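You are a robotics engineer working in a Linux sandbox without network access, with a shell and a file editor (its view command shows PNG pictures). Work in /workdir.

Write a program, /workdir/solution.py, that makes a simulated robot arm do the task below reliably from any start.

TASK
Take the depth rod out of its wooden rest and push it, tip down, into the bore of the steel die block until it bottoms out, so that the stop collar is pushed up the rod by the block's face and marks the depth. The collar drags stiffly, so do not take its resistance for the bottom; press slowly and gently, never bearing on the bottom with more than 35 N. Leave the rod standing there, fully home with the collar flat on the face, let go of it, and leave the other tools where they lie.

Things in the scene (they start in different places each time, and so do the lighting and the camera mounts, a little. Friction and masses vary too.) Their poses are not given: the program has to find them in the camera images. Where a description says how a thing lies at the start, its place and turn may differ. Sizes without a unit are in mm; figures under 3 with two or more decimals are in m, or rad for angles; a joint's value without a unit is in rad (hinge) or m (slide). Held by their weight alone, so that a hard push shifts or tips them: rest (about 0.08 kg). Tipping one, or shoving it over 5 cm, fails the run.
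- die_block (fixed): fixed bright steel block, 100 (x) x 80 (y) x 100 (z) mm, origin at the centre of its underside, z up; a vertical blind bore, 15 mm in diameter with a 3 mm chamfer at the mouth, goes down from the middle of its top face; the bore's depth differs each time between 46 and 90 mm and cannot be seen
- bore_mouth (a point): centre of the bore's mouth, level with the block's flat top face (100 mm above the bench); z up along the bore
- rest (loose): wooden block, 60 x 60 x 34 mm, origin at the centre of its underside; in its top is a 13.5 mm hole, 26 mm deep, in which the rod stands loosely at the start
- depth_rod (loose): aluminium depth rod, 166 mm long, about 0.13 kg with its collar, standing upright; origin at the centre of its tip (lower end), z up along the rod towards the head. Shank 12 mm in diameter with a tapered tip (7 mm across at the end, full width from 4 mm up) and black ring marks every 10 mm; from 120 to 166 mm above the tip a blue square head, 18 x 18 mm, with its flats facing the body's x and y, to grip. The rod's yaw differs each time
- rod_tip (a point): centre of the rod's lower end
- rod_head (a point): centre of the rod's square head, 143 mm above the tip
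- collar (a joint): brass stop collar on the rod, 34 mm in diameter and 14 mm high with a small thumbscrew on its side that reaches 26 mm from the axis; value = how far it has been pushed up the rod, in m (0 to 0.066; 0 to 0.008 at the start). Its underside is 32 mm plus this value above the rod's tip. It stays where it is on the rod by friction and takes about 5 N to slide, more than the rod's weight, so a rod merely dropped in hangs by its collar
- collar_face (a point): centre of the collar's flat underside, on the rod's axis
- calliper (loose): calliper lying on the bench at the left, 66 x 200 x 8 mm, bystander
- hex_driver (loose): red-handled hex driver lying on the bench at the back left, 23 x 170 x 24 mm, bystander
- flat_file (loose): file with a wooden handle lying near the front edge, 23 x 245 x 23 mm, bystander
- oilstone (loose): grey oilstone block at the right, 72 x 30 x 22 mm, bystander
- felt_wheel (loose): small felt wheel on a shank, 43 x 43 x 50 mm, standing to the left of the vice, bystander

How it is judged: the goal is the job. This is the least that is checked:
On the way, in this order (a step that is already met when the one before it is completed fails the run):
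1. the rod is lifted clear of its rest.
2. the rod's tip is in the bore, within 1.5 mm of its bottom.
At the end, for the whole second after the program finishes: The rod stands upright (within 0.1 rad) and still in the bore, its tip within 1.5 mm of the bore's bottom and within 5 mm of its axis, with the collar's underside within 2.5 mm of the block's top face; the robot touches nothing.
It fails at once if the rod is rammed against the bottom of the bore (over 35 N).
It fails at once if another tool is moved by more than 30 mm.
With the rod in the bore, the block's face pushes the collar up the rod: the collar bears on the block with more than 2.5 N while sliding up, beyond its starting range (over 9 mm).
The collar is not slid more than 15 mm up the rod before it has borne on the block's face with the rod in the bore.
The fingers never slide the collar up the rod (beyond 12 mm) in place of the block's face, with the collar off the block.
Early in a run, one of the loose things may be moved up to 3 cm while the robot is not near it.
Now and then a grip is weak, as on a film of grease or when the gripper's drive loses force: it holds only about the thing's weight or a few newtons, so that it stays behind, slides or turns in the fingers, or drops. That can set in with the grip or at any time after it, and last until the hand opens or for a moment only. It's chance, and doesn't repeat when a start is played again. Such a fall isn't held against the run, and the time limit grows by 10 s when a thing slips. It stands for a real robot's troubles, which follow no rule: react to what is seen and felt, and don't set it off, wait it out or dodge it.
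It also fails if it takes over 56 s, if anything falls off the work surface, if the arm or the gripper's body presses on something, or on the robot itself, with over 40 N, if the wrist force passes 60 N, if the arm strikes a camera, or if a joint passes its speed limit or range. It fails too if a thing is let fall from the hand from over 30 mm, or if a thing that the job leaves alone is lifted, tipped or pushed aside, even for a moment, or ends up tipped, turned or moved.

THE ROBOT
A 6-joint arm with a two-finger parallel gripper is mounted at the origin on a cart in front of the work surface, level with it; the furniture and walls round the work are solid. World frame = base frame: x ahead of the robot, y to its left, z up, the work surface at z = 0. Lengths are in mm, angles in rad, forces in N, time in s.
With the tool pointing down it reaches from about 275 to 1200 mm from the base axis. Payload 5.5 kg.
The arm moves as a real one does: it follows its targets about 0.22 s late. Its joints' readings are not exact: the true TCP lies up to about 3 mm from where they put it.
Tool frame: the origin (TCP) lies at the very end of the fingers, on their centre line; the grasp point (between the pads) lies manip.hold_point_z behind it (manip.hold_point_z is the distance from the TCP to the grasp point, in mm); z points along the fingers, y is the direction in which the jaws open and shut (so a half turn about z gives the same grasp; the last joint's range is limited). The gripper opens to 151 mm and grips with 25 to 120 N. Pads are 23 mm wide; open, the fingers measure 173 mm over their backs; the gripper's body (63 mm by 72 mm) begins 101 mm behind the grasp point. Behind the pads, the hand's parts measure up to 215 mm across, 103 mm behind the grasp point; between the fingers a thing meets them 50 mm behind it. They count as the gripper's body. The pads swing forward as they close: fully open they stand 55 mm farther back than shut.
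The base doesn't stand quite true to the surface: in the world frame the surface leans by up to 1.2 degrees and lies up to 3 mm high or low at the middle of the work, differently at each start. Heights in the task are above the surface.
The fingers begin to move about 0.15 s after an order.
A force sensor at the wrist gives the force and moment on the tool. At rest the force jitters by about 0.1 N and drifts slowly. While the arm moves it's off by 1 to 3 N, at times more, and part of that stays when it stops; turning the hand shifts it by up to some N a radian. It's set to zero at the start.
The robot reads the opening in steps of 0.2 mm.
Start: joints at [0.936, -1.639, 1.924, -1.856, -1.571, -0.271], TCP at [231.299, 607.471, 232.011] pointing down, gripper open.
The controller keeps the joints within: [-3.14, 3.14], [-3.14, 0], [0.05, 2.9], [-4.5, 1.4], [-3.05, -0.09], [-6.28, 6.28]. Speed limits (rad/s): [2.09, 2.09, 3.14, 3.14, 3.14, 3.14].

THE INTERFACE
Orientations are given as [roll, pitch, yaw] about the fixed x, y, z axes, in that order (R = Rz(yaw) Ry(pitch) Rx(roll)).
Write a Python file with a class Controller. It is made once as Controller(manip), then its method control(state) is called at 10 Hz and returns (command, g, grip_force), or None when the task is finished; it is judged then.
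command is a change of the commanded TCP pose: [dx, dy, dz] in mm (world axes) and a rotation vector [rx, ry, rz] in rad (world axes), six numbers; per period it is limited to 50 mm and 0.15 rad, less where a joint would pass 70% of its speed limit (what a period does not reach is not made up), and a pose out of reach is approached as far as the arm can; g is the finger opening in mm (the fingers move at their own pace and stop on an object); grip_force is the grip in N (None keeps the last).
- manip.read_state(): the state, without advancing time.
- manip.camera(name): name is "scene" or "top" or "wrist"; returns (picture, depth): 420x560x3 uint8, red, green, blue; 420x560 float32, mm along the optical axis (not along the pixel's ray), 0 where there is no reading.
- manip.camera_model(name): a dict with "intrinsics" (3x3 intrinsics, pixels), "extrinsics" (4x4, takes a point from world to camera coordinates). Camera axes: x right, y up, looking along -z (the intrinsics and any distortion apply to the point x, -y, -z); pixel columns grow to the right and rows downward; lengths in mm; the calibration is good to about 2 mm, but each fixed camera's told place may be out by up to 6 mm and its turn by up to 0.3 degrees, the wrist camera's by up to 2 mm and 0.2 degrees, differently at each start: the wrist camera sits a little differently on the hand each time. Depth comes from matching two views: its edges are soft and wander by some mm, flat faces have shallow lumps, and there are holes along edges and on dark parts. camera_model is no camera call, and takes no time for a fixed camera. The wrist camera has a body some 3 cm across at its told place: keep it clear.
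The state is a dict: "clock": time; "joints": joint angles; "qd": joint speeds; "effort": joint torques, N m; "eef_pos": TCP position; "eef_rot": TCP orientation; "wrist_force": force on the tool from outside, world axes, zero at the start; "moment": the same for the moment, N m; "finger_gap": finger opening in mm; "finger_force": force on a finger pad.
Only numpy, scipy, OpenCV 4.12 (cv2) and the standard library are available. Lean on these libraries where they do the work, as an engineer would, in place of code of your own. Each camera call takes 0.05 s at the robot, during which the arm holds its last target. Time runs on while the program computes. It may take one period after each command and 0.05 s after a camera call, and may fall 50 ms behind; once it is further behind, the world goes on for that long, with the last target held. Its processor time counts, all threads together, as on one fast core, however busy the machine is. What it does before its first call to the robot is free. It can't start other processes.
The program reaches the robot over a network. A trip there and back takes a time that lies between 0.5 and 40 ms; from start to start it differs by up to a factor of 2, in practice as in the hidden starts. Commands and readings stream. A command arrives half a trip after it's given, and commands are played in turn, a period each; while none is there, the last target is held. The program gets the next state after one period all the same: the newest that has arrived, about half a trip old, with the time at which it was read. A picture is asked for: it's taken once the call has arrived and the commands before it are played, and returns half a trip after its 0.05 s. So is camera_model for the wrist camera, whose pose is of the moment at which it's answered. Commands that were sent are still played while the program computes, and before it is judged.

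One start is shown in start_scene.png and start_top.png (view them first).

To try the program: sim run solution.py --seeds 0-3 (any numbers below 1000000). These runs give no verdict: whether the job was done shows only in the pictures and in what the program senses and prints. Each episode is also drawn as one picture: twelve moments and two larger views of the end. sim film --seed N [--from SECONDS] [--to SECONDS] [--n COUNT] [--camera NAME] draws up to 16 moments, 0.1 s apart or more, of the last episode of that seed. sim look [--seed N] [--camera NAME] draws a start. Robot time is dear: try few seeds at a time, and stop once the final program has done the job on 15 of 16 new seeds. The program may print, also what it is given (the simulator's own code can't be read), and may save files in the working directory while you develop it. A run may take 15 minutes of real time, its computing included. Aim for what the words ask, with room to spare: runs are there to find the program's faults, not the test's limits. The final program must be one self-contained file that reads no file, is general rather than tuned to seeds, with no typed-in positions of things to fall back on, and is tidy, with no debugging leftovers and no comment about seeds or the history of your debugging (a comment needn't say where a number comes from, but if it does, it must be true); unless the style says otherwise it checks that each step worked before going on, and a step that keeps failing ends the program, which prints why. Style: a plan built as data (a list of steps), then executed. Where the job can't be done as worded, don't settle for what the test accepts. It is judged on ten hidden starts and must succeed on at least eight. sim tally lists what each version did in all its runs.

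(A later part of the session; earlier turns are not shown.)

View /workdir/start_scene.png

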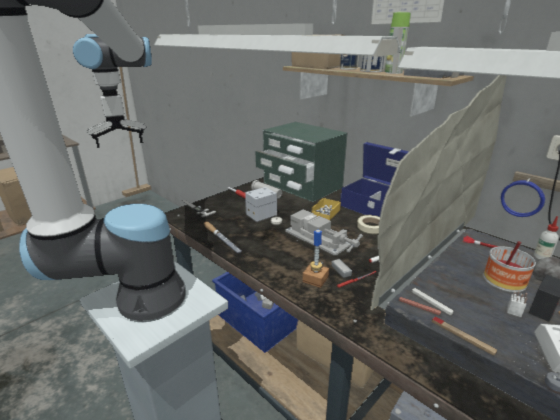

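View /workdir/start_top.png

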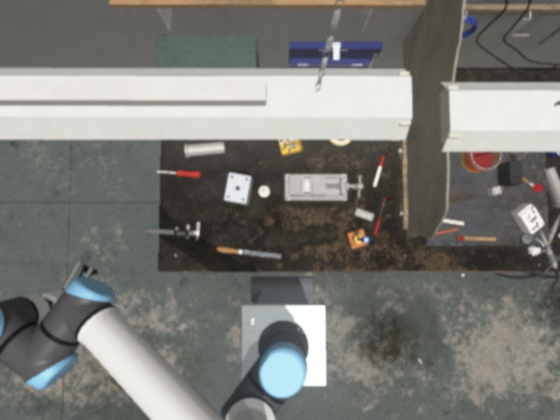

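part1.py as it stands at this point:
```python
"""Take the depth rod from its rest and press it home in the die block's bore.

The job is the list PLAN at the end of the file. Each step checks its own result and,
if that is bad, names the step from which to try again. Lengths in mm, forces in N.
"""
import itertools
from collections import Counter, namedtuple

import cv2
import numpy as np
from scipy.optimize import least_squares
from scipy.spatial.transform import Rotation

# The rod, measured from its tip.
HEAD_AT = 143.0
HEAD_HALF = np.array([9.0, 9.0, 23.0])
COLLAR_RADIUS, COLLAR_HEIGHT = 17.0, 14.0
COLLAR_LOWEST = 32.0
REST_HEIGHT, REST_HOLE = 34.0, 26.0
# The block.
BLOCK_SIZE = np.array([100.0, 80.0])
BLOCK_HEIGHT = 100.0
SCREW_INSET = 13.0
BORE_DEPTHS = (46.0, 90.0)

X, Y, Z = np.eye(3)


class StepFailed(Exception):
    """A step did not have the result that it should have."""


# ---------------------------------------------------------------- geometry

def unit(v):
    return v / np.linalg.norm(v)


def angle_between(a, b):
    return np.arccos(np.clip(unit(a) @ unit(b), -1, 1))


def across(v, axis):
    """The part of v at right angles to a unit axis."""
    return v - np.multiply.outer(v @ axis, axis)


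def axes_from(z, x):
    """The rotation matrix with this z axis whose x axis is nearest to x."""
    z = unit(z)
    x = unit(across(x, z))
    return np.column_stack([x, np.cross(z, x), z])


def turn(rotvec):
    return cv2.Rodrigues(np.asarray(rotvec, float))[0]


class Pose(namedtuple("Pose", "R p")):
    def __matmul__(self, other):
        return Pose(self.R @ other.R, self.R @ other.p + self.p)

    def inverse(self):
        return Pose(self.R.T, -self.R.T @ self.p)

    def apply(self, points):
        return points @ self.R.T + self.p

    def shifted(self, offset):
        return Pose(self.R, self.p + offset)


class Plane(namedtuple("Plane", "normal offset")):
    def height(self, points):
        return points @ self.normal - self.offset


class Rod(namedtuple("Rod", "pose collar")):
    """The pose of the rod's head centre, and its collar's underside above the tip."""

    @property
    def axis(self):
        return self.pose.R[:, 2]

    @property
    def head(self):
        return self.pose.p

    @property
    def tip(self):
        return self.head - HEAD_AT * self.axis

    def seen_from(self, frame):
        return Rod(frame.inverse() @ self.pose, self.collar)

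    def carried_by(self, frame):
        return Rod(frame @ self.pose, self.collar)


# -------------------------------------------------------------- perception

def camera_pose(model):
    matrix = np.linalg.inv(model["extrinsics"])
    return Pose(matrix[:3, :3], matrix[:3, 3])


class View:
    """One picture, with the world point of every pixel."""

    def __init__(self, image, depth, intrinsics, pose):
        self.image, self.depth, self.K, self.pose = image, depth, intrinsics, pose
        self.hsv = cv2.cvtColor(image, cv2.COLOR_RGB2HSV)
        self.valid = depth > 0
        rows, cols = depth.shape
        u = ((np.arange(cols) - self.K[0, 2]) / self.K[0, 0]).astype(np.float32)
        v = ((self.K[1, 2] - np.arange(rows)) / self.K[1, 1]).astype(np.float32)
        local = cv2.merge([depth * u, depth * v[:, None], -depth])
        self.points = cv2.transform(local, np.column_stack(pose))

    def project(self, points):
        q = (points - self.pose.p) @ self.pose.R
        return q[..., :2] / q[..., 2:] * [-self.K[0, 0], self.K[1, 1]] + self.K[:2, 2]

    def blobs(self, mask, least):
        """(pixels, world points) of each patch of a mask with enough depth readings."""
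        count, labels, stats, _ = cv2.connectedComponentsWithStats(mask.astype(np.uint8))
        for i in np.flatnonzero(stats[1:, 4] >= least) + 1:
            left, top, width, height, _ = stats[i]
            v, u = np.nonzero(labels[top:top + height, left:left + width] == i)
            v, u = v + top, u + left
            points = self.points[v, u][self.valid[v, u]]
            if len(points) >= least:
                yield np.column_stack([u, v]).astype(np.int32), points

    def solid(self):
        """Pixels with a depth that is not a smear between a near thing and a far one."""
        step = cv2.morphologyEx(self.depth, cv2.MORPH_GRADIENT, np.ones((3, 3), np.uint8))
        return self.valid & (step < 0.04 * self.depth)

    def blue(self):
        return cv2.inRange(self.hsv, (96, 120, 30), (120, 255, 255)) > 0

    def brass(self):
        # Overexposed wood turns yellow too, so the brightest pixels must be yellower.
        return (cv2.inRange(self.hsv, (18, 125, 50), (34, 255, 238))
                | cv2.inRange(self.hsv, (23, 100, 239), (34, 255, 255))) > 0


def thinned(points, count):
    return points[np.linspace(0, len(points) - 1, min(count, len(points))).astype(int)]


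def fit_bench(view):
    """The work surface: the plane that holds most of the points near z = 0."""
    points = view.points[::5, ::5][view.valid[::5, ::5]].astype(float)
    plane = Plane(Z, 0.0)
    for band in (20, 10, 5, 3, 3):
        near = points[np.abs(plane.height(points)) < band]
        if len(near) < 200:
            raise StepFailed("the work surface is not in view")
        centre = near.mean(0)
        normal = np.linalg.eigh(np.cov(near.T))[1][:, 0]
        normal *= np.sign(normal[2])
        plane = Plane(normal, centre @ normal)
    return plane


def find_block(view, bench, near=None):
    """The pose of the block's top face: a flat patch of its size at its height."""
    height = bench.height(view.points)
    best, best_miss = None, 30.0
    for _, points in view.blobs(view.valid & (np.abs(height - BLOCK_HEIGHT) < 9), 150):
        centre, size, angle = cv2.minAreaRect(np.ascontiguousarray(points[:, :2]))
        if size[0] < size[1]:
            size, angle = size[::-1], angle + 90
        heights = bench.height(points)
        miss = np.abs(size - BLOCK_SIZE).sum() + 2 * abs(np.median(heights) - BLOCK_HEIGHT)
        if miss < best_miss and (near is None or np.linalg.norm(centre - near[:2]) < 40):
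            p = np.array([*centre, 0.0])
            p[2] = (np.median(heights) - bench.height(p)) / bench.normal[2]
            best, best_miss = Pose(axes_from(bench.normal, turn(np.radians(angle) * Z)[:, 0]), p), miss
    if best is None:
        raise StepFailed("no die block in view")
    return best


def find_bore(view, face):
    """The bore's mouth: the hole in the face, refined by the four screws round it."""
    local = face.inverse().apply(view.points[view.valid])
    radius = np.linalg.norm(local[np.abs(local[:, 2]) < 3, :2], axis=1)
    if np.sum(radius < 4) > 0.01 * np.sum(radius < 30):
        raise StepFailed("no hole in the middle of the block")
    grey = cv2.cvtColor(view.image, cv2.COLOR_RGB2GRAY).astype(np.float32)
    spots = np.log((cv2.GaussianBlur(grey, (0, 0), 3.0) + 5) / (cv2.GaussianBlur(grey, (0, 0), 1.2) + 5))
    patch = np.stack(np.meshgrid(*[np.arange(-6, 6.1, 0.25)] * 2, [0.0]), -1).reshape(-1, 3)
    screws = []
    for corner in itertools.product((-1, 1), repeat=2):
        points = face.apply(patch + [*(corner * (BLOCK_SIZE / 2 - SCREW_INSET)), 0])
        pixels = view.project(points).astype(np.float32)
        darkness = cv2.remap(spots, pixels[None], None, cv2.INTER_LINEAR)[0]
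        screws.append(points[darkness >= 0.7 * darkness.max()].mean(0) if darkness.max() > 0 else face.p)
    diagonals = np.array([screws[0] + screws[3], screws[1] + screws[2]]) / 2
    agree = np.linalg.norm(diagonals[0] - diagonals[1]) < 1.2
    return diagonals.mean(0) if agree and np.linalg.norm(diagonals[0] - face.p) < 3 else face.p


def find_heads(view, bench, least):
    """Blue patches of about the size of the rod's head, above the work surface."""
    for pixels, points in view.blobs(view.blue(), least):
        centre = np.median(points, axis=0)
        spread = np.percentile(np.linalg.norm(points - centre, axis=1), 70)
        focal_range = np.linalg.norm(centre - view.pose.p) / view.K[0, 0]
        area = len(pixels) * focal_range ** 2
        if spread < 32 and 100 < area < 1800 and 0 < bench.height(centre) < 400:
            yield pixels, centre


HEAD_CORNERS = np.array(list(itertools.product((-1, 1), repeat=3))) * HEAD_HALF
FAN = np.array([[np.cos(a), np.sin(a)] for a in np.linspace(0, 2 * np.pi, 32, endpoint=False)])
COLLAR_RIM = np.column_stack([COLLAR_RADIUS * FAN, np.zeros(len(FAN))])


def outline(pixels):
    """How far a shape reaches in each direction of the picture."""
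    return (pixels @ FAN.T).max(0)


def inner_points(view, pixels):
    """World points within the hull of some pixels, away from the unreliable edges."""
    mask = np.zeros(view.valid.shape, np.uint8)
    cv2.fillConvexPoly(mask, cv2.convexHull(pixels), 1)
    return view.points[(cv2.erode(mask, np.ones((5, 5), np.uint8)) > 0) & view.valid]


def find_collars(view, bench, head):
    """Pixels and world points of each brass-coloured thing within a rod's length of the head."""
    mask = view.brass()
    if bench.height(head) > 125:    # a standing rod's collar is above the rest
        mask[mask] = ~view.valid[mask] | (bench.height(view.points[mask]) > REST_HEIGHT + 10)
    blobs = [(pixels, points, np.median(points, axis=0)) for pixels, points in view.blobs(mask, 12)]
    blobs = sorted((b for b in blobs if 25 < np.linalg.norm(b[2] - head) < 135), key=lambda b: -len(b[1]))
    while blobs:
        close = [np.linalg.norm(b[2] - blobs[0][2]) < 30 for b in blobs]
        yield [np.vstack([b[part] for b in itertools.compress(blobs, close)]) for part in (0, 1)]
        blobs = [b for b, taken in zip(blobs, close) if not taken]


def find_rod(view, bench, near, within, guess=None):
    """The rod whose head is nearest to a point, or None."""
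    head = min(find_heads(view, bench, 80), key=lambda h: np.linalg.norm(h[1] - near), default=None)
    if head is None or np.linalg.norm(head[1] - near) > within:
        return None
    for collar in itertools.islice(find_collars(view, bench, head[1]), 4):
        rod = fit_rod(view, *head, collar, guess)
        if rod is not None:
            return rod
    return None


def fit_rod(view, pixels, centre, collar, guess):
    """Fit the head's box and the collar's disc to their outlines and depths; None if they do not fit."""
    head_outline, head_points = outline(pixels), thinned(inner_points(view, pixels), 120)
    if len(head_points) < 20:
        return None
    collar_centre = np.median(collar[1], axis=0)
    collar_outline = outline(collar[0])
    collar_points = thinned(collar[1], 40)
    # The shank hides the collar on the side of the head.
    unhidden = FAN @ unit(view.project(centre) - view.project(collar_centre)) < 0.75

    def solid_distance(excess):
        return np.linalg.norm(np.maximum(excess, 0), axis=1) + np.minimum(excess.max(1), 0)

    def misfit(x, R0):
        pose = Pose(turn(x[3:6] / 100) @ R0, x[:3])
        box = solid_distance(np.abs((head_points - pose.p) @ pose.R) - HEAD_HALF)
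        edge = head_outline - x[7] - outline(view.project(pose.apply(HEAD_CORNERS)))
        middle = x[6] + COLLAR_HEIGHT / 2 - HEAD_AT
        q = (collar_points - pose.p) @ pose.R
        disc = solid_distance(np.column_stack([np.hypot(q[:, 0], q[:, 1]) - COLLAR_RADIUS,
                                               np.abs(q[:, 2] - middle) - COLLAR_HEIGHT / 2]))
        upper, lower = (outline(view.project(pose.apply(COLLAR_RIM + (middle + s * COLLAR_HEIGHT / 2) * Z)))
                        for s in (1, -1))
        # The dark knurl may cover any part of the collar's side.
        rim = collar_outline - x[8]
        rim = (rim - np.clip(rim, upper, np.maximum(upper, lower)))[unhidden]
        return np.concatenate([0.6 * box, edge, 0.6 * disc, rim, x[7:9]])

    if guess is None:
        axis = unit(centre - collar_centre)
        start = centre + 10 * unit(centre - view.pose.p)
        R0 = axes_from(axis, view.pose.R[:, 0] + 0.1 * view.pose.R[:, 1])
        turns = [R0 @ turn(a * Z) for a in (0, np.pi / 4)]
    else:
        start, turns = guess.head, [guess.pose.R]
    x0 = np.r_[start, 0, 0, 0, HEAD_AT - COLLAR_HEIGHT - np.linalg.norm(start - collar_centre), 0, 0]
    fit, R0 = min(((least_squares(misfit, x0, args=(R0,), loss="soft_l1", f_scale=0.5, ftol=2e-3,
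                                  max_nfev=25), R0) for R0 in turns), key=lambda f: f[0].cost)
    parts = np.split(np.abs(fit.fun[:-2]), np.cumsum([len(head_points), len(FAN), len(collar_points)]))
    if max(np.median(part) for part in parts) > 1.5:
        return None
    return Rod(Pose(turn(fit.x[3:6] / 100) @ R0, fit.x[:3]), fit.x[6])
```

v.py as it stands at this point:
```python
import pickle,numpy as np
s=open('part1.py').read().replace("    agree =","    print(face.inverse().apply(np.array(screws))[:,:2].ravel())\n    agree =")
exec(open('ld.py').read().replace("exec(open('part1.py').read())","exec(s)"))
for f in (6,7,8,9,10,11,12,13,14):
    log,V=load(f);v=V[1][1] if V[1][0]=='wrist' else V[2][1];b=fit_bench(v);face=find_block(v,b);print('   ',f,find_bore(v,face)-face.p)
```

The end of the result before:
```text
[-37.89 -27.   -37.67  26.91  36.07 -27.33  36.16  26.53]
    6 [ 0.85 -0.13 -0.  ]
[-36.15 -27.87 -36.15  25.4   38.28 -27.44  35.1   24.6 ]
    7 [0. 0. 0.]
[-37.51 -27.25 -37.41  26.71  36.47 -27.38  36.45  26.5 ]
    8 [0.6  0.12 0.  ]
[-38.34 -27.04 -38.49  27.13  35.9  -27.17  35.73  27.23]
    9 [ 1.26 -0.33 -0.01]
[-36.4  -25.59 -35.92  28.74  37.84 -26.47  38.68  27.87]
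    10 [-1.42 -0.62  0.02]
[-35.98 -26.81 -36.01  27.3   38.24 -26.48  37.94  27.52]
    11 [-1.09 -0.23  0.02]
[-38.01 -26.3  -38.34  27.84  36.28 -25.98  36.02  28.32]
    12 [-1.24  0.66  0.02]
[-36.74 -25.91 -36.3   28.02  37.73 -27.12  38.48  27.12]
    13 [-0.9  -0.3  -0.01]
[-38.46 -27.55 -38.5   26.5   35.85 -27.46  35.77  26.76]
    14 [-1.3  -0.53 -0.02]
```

```bash
cd /workdir; cat part1.py part2.py part3.py dbg.py > dev.py; sim run dev.py --seeds 10-17
```

```text
seed 10: ran (26.62 s)
  peaks (forces smoothed over 0.04 s; joint_speed as a share of its limit): {'wrist_N': 18.12, 'joint_speed': 0.54}
  printed:
      [2.9 locate the bore] F[ 0.15 -0.17  0.06] ff0 mouth [606.26 122.12 100.43]
      [4.6 locate the rod] F[ 0.1  -0.4   0.03] ff0 rod [432.39   6.64 154.07] [ 0.01 -0.01  1.  ] c32.9 d91.0
      [8.0 grip the head] F[-0.48  0.05  4.55] ff60 held [ -0.63  -1.56 -19.87] [ 20.76  -0.48 121.52] c33.1
      [10.5 lift the rod] F[ 0.37 -0.2  -1.66] ff60 held [ -0.68  -1.58 -19.62] [ 19.74  -0.63 121.91] c33.2
      [12.2 carry it to the bore] F[ 0.26 -0.43 -1.39] ff60 held [ -0.72  -1.25 -19.75] [ 19.84  -0.97 121.76] c33.0
      [15.9 enter the bore] F[ 0.15 -0.43 -1.57] ff60 held [ -0.71  -1.43 -19.87] [ 20.21  -0.64 121.58] c33.2
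      [23.5 press it home] F[-2.36  0.02 17.05] ff62 held [ -0.66  -1.42 -19.9 ] [ 21.34  -0.28 121.4 ] c59.7
    The rod is home; the collar marks 60 mm.
      [25.2 inspect] F[ 0.21 -0.22 -0.17] ff0 rod [607.92 120.67 183.93] [ 0.01 -0.01  1.  ] c59.7 d59.5
    saved d/r_23.pkl
seed 11: ran (33.37 s)
  peaks (forces smoothed over 0.04 s; joint_speed as a share of its limit): {'wrist_N': 19.05, 'joint_speed': 0.6}
  printed:
      [2.9 locate the bore] F[0.16 0.17 0.1 ] ff0 mouth [425.36  92.39  95.51]
      [4.7 locate the rod] F[0.28 0.2  0.03] ff0 rod [ 472.47 -170.26  148.91] [-0.01  0.    1.  ] c36.2 d89.8
      [7.7 grip the head] F[-0.34  0.27  4.68] ff60 held [  0.64   0.46 -20.3 ] [  0.54   0.36 122.7 ] c36.8
      [10.1 lift the rod] F[ 0.13  0.19 -0.82] ff63 held [  0.53   0.76 -17.17] [  0.61   1.09 125.83] c37.4
      [12.1 carry it to the bore] F[ 0.25  0.14 -1.05] ff114 held [  0.69   0.56 -16.97] [  0.7    1.16 126.03] c36.6
      [15.8 enter the bore] F[ 0.08 -0.03 -0.79] ff114 held [  0.53   0.66 -16.92] [  0.95   1.03 126.08] c36.9
      [30.2 press it home] F[-2.19  0.58 17.87] ff117 held [  0.77   0.76 -17.08] [  2.14   0.64 125.92] c86.6
    The rod is home; the collar marks 86 mm.
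      [32.0 inspect] F[ 0.34 -0.03  0.08] ff0 rod [424.81  92.47 152.28] [-0.  0.  1.] c86.4 d86.2
    saved d/r_25.pkl
seed 12: ran (26.57 s, 0.06 s of it while the program computed)
  peaks (forces smoothed over 0.04 s; joint_speed as a share of its limit): {'wrist_N': 16.53, 'joint_speed': 0.57}
  printed:
      [2.6 locate the bore] F[-0.02  0.07  0.01] ff0 mouth [471.42 274.61  98.82]
      [4.9 locate the rod] F[ 0.03  0.02 -0.1 ] ff0 rod [ 440.71 -122.95  154.45] [-0.02  0.01  1.  ] c35.0 d90.6
      [7.5 grip the head] F[-0.25  0.27  4.63] ff60 held [  0.08  -0.53 -20.22] [  0.78  -1.21 122.77] c35.3
      [9.9 lift the rod] F[-0.04 -0.15 -1.22] ff60 held [  0.23  -0.64 -19.95] [  1.37  -0.45 123.04] c35.5
      [12.3 carry it to the bore] F[-0.01 -0.22 -1.18] ff60 held [  0.05  -0.59 -20.16] [  1.72  -0.09 122.82] c35.1
      [16.0 enter the bore] F[ 0.15 -0.14 -0.97] ff60 held [  0.03  -0.58 -20.02] [  1.28  -0.1  122.98] c35.2
      [23.4 press it home] F[-2.27 -0.82 14.71] ff62 held [  0.19  -0.47 -20.19] [  3.86  -0.05 122.76] c60.0
    The rod is home; the collar marks 60 mm.
      [25.2 inspect] F[-0.04  0.07 -0.1 ] ff0 rod [471.72 276.04 181.91] [-0.    0.01  1.  ] c60.2 d59.9
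    saved d/r_22.pkl
seed 13: ran (27.16 s)
  peaks (forces smoothed over 0.04 s; joint_speed as a share of its limit): {'wrist_N': 16.35, 'joint_speed': 0.58}
  printed:
      [2.7 locate the bore] F[ 0.38 -0.27  0.21] ff0 mouth [588.08 273.67 100.14]
      [4.7 locate the rod] F[ 0.44 -0.18 -0.05] ff0 rod [477.43  34.67 152.58] [ 0.01 -0.01  1.  ] c35.7 d89.9
      [7.8 grip the head] F[ 0.28 -0.23  4.48] ff60 held [  0.91   0.97 -20.28] [ 13.86   0.43 122.13] c35.7
      [10.2 lift the rod] F[ 0.69 -0.04 -1.15] ff60 held [  0.76   1.02 -20.51] [ 13.74   0.69 121.89] c35.4
      [12.2 carry it to the bore] F[ 0.5  -0.25 -1.15] ff60 held [  0.69   0.85 -20.37] [ 13.57   0.62 122.05] c35.3
      [16.0 enter the bore] F[ 0.34 -0.02 -1.24] ff60 held [  0.81   0.89 -20.47] [ 13.37   0.49 121.98] c35.5
      [24.0 press it home] F[-1.38 -1.32 15.19] ff62 held [  0.73   0.84 -20.53] [ 14.14   0.31 121.84] c62.3
    The rod is home; the collar marks 62 mm.
      [25.8 inspect] F[ 0.48 -0.2   0.01] ff0 rod [589.33 272.48 180.82] [ 0.02 -0.02  1.  ] c62.3 d62.3
    saved d/r_24.pkl
seed 14: ran (26.12 s)
  peaks (forces smoothed over 0.04 s; joint_speed as a share of its limit): {'wrist_N': 16.87, 'joint_speed': 0.59}
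  printed:
      [2.7 locate the bore] F[-0.04  0.16 -0.19] ff0 mouth [603.85 242.78  96.93]
      [4.9 locate the rod] F[ 0.12  0.31 -0.22] ff0 rod [422.33 -33.69 150.25] [-0.01  0.    1.  ] c33.1 d90.1
      [8.3 grip the head] F[-0.42  0.32  3.72] ff60 held [ -0.02   0.22 -20.76] [ 21.14  -0.46 120.67] c32.9
      [10.7 lift the rod] F[ 0.17  0.11 -1.2 ] ff60 held [  0.18   0.13 -20.66] [ 21.96   0.08 120.67] c32.6
      [12.9 carry it to the bore] F[-0.05  0.32 -1.03] ff60 held [ -0.04   0.14 -20.51] [ 21.43  -0.33 120.87] c33.1
      [16.7 enter the bore] F[ 0.36  0.19 -1.26] ff60 held [  0.03   0.12 -20.68] [ 21.94   0.32 120.63] c32.7
      [23.0 press it home] F[-2.53 -0.19 15.49] ff62 held [  0.15  -0.08 -20.6 ] [ 24.31   0.16 120.34] c56.4
    The rod is home; the collar marks 56 mm.
      [24.7 inspect] F[ 0.15  0.07 -0.12] ff0 rod [604.84 243.7  184.25] [0. 0. 1.] c55.9 d55.7
    saved d/r_26.pkl
seed 15: ran (31.36 s)
  peaks (forces smoothed over 0.04 s; joint_speed as a share of its limit): {'wrist_N': 6.48, 'joint_speed': 0.6}
  printed:
      [2.6 locate the bore] F[-0.34 -0.26  0.04] ff0 mouth [542.86 214.5  101.79]
      [4.2 locate the rod] F[-0.44 -0.17 -0.02] ff0 rod [438.73  68.62 151.46] [-0.   -0.02  1.  ] c34.7 d90.5
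      [7.4 grip the head] F[-1.41  0.35  5.73] ff59 held [  0.19  -2.05 -20.27] [  2.13  -0.4  122.71] c34.8
      [9.9 lift the rod] F[-0.47 -0.14 -1.38] ff60 held [  0.25  -2.1  -20.01] [  1.55  -0.98 122.98] c34.5
      [11.5 carry it to the bore] F[-0.25 -0.34 -1.35] ff60 held [  0.01  -2.35 -20.21] [  2.25  -1.18 122.77] c34.3
      [15.2 enter the bore] F[-0.13  0.07 -1.46] ff60 held [  0.01  -2.35 -20.21] [  2.25  -1.18 122.77] c34.3
    15.2 s, enter the bore: the rod is not where it was expected
      [16.5 carry it to the bore] F[-0.34 -0.2  -1.46] ff60 held [  0.18  -2.36 -20.29] [  2.2   -1.14 122.69] c34.0
      [20.1 enter the bore] F[-0.31 -0.07 -1.13] ff60 held [  0.18  -2.36 -20.29] [  2.2   -1.14 122.69] c34.0
    20.1 s, enter the bore: the rod is not where it was expected
      [21.4 carry it to the bore] F[-0.27 -0.3  -1.32] ff60 held [  0.02  -2.35 -20.14] [  1.99  -0.98 122.84] c34.6
      [25.1 enter the bore] F[-0.22 -0.03 -0.95] ff60 held [  0.02  -2.35 -20.14] [  1.99  -0.98 122.84] c34.6
    25.1 s, enter the bore: the rod is not where it was expected
      [26.3 carry it to the bore] F[-0.28 -0.03 -1.49] ff60 held [  0.16  -2.27 -20.25] [  1.35  -1.25 122.74] c34.6
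      [30.0 enter the bore] F[-0.48  0.29 -1.18] ff60 held [  0.16  -2.27 -20.25] [  1.35  -1.25 122.74] c34.6
    30.0 s, enter the bore: the rod is not where it was expected
    Giving up: 'enter the bore' failed 4 times.
    saved d/r_27.pkl
seed 16: ran (27.78 s)
  peaks (forces smoothed over 0.04 s; joint_speed as a share of its limit): {'wrist_N': 15.43, 'joint_speed': 0.59}
  printed:
      [2.9 locate the bore] F[ 0.31  0.5  -0.29] ff0 mouth [476.92  93.89 102.95]
      [4.8 locate the rod] F[0.12 0.41 0.  ] ff0 rod [ 472.19 -172.24  156.55] [0. 0. 1.] c36.9 d90.4
      [8.2 grip the head] F[0.02 0.41 4.06] ff60 held [ -0.01  -0.51 -20.37] [  0.13  -0.34 122.63] c36.8
      [10.6 lift the rod] F[ 0.3   0.17 -1.45] ff60 held [ -0.07  -0.58 -20.1 ] [ -0.48  -0.59 122.9 ] c36.9
      [12.5 carry it to the bore] F[ 0.12  0.32 -1.23] ff60 held [  0.    -0.36 -20.2 ] [  0.4   -0.26 122.8 ] c36.6
      [16.2 enter the bore] F[ 0.08  0.38 -1.35] ff60 held [ -0.03  -0.35 -20.21] [  0.02  -0.36 122.79] c37.0
      [21.1 press it home] F[-1.49  0.88 14.02] ff62 held [ -0.16  -0.61 -20.37] [  0.73  -0.32 122.63] c51.0
      [22.9 inspect] F[ 0.34  0.56 -0.15] ff0 rod [478.48  93.83 194.9 ] [0.01 0.   1.  ] c51.0 d51.0
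    22.9 s, inspect: the rod is not where it was expected
      [23.9 locate the rod] F[ 0.23  0.51 -0.12] ff0 rod [478.48  93.83 194.9 ] [0.01 0.   1.  ] c51.0 d51.0
    23.9 s, locate the rod: the rod is not where it was expected
      [25.0 locate the rod] F[ 0.2   0.48 -0.11] ff0 rod [478.48  93.83 194.9 ] [0.01 0.   1.  ] c51.0 d51.0
    25.0 s, locate the rod: the rod is not where it was expected
      [25.7 locate the rod] F[ 0.13  0.38 -0.13] ff0 rod [478.48  93.83 194.9 ] [0.01 0.   1.  ] c51.0 d51.0
    25.7 s, locate the rod: the rod is not where it was expected
      [26.4 locate the rod] F[ 0.34  0.4  -0.07] ff0 rod [478.48  93.83 194.9 ] [0.01 0.   1.  ] c51.0 d51.0
    26.4 s, locate the rod: the rod is not where it was expected
    Giving up: 'locate the rod' failed 4 times.
    saved d/r_28.pkl
seed 17: ran (29.8 s)
  peaks (forces smoothed over 0.04 s; joint_speed as a share of its limit): {'wrist_N': 17.37, 'joint_speed': 0.61}
  printed:
      [2.7 locate the bore] F[-0.09 -0.03  0.23] ff0 mouth [520.68 191.24 103.26]
      [5.1 locate the rod] F[-0.14 -0.21  0.02] ff0 rod [ 478.22 -252.69  148.11] [-0.01 -0.02  1.  ] c35.6 d88.9
      [8.0 grip the head] F[-0.43 -0.01  4.45] ff60 held [  0.33  -0.53 -20.66] [  0.76  -0.14 122.34] c35.4
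      [10.4 lift the rod] F[-0.19 -0.19 -1.44] ff60 held [  0.37  -0.48 -20.65] [  0.08  -0.37 122.35] c35.6
      [12.9 carry it to the bore] F[-0.1  -0.35 -1.44] ff60 held [  0.34  -0.52 -20.6 ] [  0.74  -0.33 122.4 ] c35.2
      [16.6 enter the bore] F[-0.27  0.23 -1.54] ff60 held [  0.12  -0.67 -20.64] [  1.    -0.21 122.35] c35.5
      [26.7 press it home] F[-2.14 -0.89 16.1 ] ff62 held [  0.28  -0.66 -20.67] [  2.57  -1.1  122.31] c70.7
    The rod is home; the collar marks 71 mm.
      [28.4 inspect] F[-0.21 -0.28 -0.04] ff0 rod [520.1  190.03 175.94] [-0.01 -0.02  1.  ] c70.5 d70.3
    saved d/r_29.pkl
seed 10 drawn, picture: /workdir/pics/film_32_10.png
seed 11 drawn, picture: /workdir/pics/film_32_11.png
seed 12 drawn, picture: /workdir/pics/film_32_12.png
seed 13 drawn, picture: /workdir/pics/film_32_13.png
seed 14 drawn, picture: /workdir/pics/film_32_14.png
seed 15 drawn, picture: /workdir/pics/film_32_15.png
seed 16 drawn, picture: /workdir/pics/film_32_16.png
seed 17 drawn, picture: /workdir/pics/film_32_17.png
8 run
```

```bash
cd /workdir; cat > v.py <<'E'
import pickle,numpy as np
s=open('part1.py').read().replace("    if max(np.median(part)","    print('parts',[round(np.median(p),2) for p in parts],fit.x[6:])\n    if max(np.median(part)")
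exec(open('ld.py').read().replace("exec(open('part1.py').read())","exec(s)"))
r=[]
for f,i in ((27,-1),(28,-1)):
    log,V=load(f);n,v,st=V[i];b=fit_bench(v);H=list(find_heads(v,b,80));print([(len(p),c) for p,c in H])
    print(find_rod(v,b,st['eef_pos'],200))
    r.append(np.hstack([cv2.resize(a[130:290,180:340],None,fx=3,fy=3,interpolation=0) for a in (v.image[...,::-1],np.dstack([v.blue(),v.brass(),v.brass()]).astype(np.uint8)*255)]))
    u,w=v.project(H[0][1]).astype(int) if H else (0,0)
    for row in range(170,215,3):print(row,v.hsv[row,247],v.hsv[row,272],end=' | ')
    print()
cv2.imwrite('a.png',np.vstack(r))
E
python3 v.py
```

View /workdir/a.png

```text
[(785, array([535.48, 212.92, 239.38], dtype=float32))]
parts [np.float64(0.44), np.float64(2.68), np.float64(0.33), np.float64(0.07)] [34.33 -6.01 -1.66]
None
170 [  0   0 247] [  0   0 223] | 173 [  0   0 247] [120   1 223] | 176 [  0   0 253] [ 75   2 219] | 179 [ 17  59 177] [ 23  15 132] | 182 [ 30 113 248] [ 20 129 229] | 185 [ 30 112 247] [ 22 131 237] | 188 [ 30 116 247] [ 22 131 234] | 191 [ 30 120 247] [ 21 132 233] | 194 [ 30 121 247] [ 21 135 231] | 197 [ 30 123 247] [ 21 139 229] | 200 [ 30 124 247] [ 21 139 230] | 203 [ 29 135 247] [ 20 142 228] | 206 [120   5 253] [ 21  28 216] | 209 [  0   0 250] [120   1 249] | 212 [ 30   1 255] [  0   0 255] | 
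[(188, array([476.61,  98.21, 216.63], dtype=float32))]
parts [np.float64(0.34), np.float64(1.68), np.float64(0.36), np.float64(0.1)] [50.5  -4.88 -0.94]
None
170 [ 60   1 245] [ 29 141 248] | 173 [ 60   2 243] [ 29  80 248] | 176 [ 45   2 246] [ 60   2 246] | 179 [ 45   4 248] [ 60   2 245] | 182 [ 40   3 248] [ 60   2 246] | 185 [ 50   3 246] [ 45   2 245] | 188 [ 45   4 248] [  0   0 247] | 191 [ 38   4 247] [ 60   2 245] | 194 [ 30   4 247] [ 60   2 245] | 197 [ 50   6 247] [  0   0 247] | 200 [25 29 96] [  0   0 250] | 203 [ 25  30 102] [ 23  32 103] | 206 [ 19  27 105] [ 25  30 103] | 209 [ 27  25 103] [ 22  27 104] | 212 [ 22  36 106] [ 18  32 105] |
```

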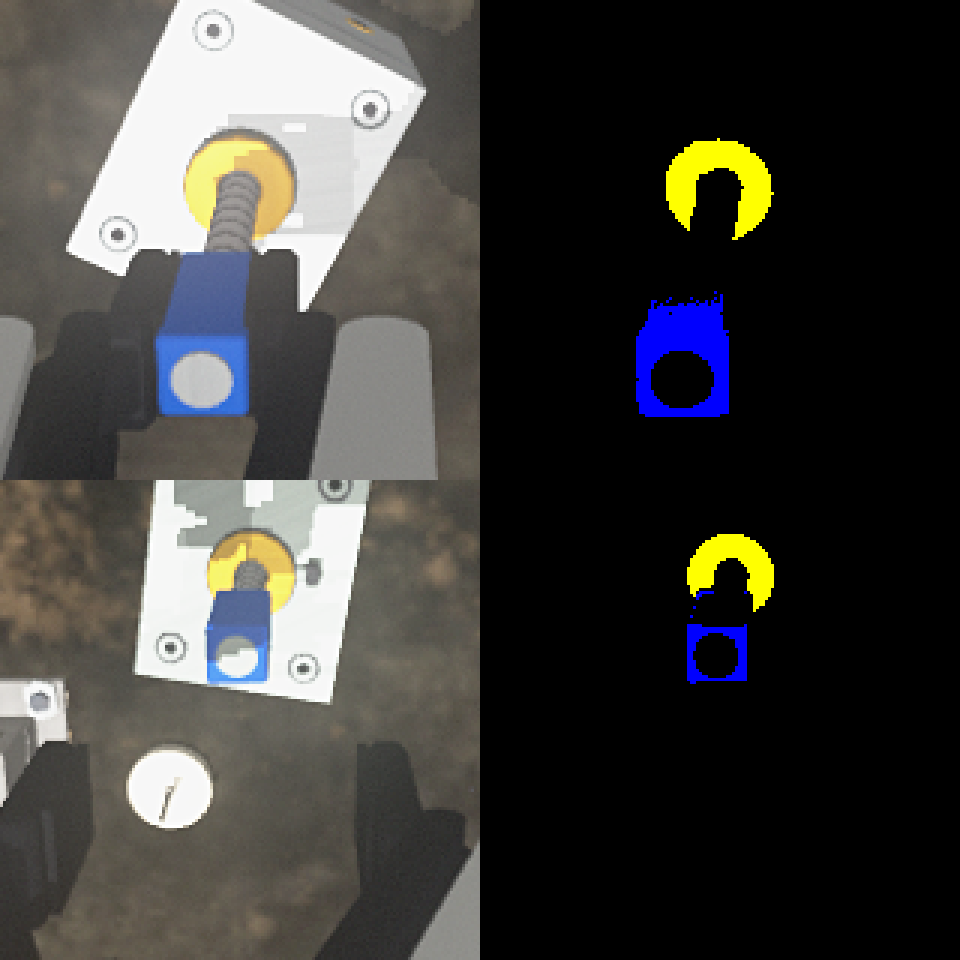

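```bash
cd /workdir; python3 - <<'E'
s=open('part1.py').read()
a=s.index("    def blue(self)");b=s.index("def thinned")
s=s[:a]+'''    def coloured(self, hues, chroma, saturation):
        # Glare from the bright block lowers the saturation, but hardly the chroma.
        return (cv2.inRange(self.hsv, (hues[0], saturation, 0), (hues[1], 255, 255)) > 0) & (self.chroma >= chroma)

    def blue(self):
        return self.coloured((96, 126), 32, 55)

    def brass(self):
        # Overexposed wood turns yellow too, so the brightest pixels must be yellower.
        return np.where(self.hsv[..., 2] < 243, self.coloured((18, 34), 55, 90), self.coloured((22, 34), 55, 70))


'''+s[b:]
s=s.replace("        self.valid = depth > 0\n","        self.chroma = cv2.multiply(self.hsv[..., 1], self.hsv[..., 2], scale=1 / 255)\n        self.valid = depth > 0\n")
s=s.replace("self.image, self.depth, self.K, self.pose = image, depth, intrinsics, pose","self.image, self.depth, self.K, self.pose = image, depth, intrinsics, pose")
open('part1.py','w').write(s)
E
cat > v.py <<'E'
import pickle,numpy as np
PP=[]
s=open('part1.py').read().replace("    if max(np.median(part)","    PP.append([np.median(p) for p in parts]+list(fit.x[7:]))\n    if max(np.median(part)")
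exec(open('ld.py').read().replace("exec(open('part1.py').read())","exec(s)"))
exec(open('part2.py').read());exec(open('part3.py').read())
for f in range(6,30):
    log,V=load(f);o=[];PP.clear();ch=[];bn=[]
    for k,(n,v,st) in enumerate(V[1:]):
        b=fit_bench(v)
        if n!='wrist' or k<2:
            o.append(n[0]+str([np.round(c).astype(int).tolist() for p,c in find_heads(v,b,{'wrist':60,'scene':8,'top':5}[n]) if within_reach(c) and b.height(c)<260]));continue
        r=find_rod(v,b,st['eef_pos'],250)
        o.append('-' if r is None else '%.0f'%r.collar)
        if r:
            q=r.pose.inverse().apply(v.points);m=v.valid&(abs(q[...,2])<17)&(abs(q[...,:2]).max(-1)<10.5)&(v.hsv[...,0]>96)&(v.chroma>15)
            if m.sum()>20: ch.append(np.percentile(v.chroma[m],20))
        bn.append((v.brass()&v.valid&(abs(b.height(v.points))<3)).sum())
    print(f,' '.join(o));print('     max',np.max(PP,0)[:4],'grow',np.min(PP,0)[4:],np.max(PP,0)[4:],'chroma',min(ch),'benchbrass',max(bn))
E
python3 v.py
```

```text
6 s[[419, -75, 145]] w[[427, -71, 154]] 40 40
     max [0.31 0.24 0.39 0.04] grow [-1.26 -0.25] [-1.14 -0.12] chroma 88.0 benchbrass 2
7 s[[454, -118, 141]] w[] 34 34 34 34 33 33 68 68
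     max [0.33 0.37 0.43 0.02] grow [-2.01 -1.27] [-1.06 -0.54] chroma 85.0 benchbrass 571
8 w[[426, -71, 153]] w[[427, -71, 154]] 40 40 40 40 39 40 40 43 47 51 56 59 63 67 71 75 79 81 82
     max [0.34 0.47 0.49 0.27] grow [-1.98 -1.51] [-1.22 -0.19] chroma 88.0 benchbrass 447
9 w[] w[] s[[450, -83, 139]] 34 36 35 35 35 35 35 35 35 35 39 44 48 52 56 60 64 68 72 72 72
     max [0.39 0.39 0.72 0.29] grow [-2.08 -1.26] [-1.11  0.32] chroma 82.0 benchbrass 344
10 w[] w[] s[[471, -173, 158]] 39 39 39 39 39 39 41 45 48 52 54 54
     max [0.38 0.39 0.42 0.  ] grow [-1.59 -1.17] [-1.11 -0.17] chroma 78.0 benchbrass 559
11 w[[484, -53, 137]] w[[483, -53, 136]] 32 33 33 32 32 32 40 45 49 53 57 60 60 60
     max [0.32 0.42 0.49 0.06] grow [-1.73 -1.29] [-1.15  0.71] chroma 96.0 benchbrass 384
12 w[] w[] s[[430, -63, 149]] 33 33 34 33 34 33 40 45 49 53 57 61 65 69 70 70
     max [0.32 0.45 0.54 0.02] grow [-1.81 -1.09] [-1.34 -0.6 ] chroma 90.0 benchbrass 563
13 w[] w[] s[[407, -150, 138]] 39 39 39 39 39 39 40 44 49 52 57 61 65 69 73 77 80 85 89 89 89
     max [0.34 0.39 0.53 0.16] grow [-1.79 -1.58] [-0.92 -0.43] chroma 98.0 benchbrass 630
14 w[] w[] s[[457, -118, 138]] 34 34 33 34 33 - s[[512, 18, 7]] 33 33 33 33
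     max [0.33 0.29 0.5  0.04] grow [-1.63 -0.82] [-0.71 -0.37] chroma 106.0 benchbrass 896
15 w[[484, -53, 137]] w[[483, -53, 136]] 32 33 33 32 32 - s[] t[[276, 52, 24]] 32 33 32 32
     max [0.42 0.42 0.49 0.16] grow [-1.45 -1.01] [-0.9   0.71] chroma 96.0 benchbrass 218
16 w[] w[] s[[457, -118, 138]] 34 34 33 34 33 - 33 34 34 34
     max [0.41 0.29 0.5  0.05] grow [-1.63 -0.82] [-0.74 -0.37] chroma 101.0 benchbrass 896
17 w[[484, -53, 137]] w[[483, -53, 136]] 32 33 33 32 32 - 32 32 31 32 31 32 32
     max [2.36 5.83 2.91 0.96] grow [-2.27 -0.96] [-0.6  11.16] chroma 96.0 benchbrass 430
18 w[[484, -53, 137]] w[[483, -53, 136]] 32 33 33 33 32 - 31 32 32 32
     max [2.34 5.54 2.9  0.7 ] grow [-2.21 -1.06] [-0.67 11.75] chroma 96.0 benchbrass 420
19 w[] w[] s[[457, -118, 138]] 34 34 34 34 34 34 34 34 33 - 33 33 33 34 33
     max [1.   5.68 2.48 4.64] grow [-1.63 -0.8 ] [-0.9   5.91] chroma 106.0 benchbrass 1223
20 w[] w[] s[[457, -118, 138]] 34 34 34 34 34 - 33 33 33 34
     max [0.31 0.38 0.49 0.04] grow [-1.62 -0.76] [-0.9  -0.37] chroma 106.0 benchbrass 921
21 w[[484, -53, 137]] w[[483, -53, 136]] 33 33 33 32 33 - 32 32 32 32 33 32 32 37 42 46 50 54 57 61 60 60 60 61 60 60
     max [2.16 8.06 6.56 3.06] grow [-3.92 -1.28] [-0.52 34.69] chroma 96.0 benchbrass 555
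22 w[] w[] s[[441, -123, 144]] 35 35 35 35 35 35 35 40 44 48 52 56 60 60 60
     max [0.36 0.55 0.43 0.21] grow [-1.8 -1.1] [-1.21 -0.13] chroma 111.0 benchbrass 356
23 w[] w[] s[[430, 8, 155]] 33 33 33 34 33 33 33 38 43 47 51 56 59 60 60
     max [0.33 0.52 0.41 0.03] grow [-1.76 -1.16] [-1.   -0.26] chroma 123.0 benchbrass 378
24 w[] w[] s[[474, 31, 158]] 36 36 36 36 35 35 36 39 44 47 52 56 59 63 62
     max [0.35 0.38 0.42 0.03] grow [-1.62 -1.17] [-0.86 -0.46] chroma 90.2 benchbrass 546
25 w[[470, -161, 129]] w[[469, -161, 129]] 37 37 37 37 37 37 37 40 44 48 52 56 60 64 68 72 76 81 84 87 87
     max [0.35 0.37 0.47 0.26] grow [-1.65 -1.67] [-0.94 -0.52] chroma 130.0 benchbrass 255
26 w[] w[] s[[415, -31, 152]] 33 33 33 33 33 33 33 39 44 48 52 56 56 56
     max [0.33 0.48 0.4  0.01] grow [-1.68 -0.83] [-0.82 -0.26] chroma 91.0 benchbrass 610
27 w[[438, 76, 159]] w[[438, 76, 160]] 35 35 35 35 35 35 35 35 34 35 35 35 35
     max [0.35 0.45 0.45 0.02] grow [-1.89 -1.01] [-1.03 -0.66] chroma 61.0 benchbrass 683
28 w[] w[] s[[471, -172, 155]] 37 36 37 36 37 36 37 39 44 48 51 51 51 51 51 51 51 51 51
     max [0.39 0.48 0.51 0.06] grow [-1.96 -1.14] [-1.24 -0.57] chroma 52.0 benchbrass 1042
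29 w[] w[] s[[477, -253, 147]] 35 35 35 36 35 36 36 39 44 48 52 56 60 64 68 71 71
     max [0.35 0.5  0.44 0.08] grow [-1.94 -1.07] [-1.14 -0.27] chroma 102.0 benchbrass 803
```

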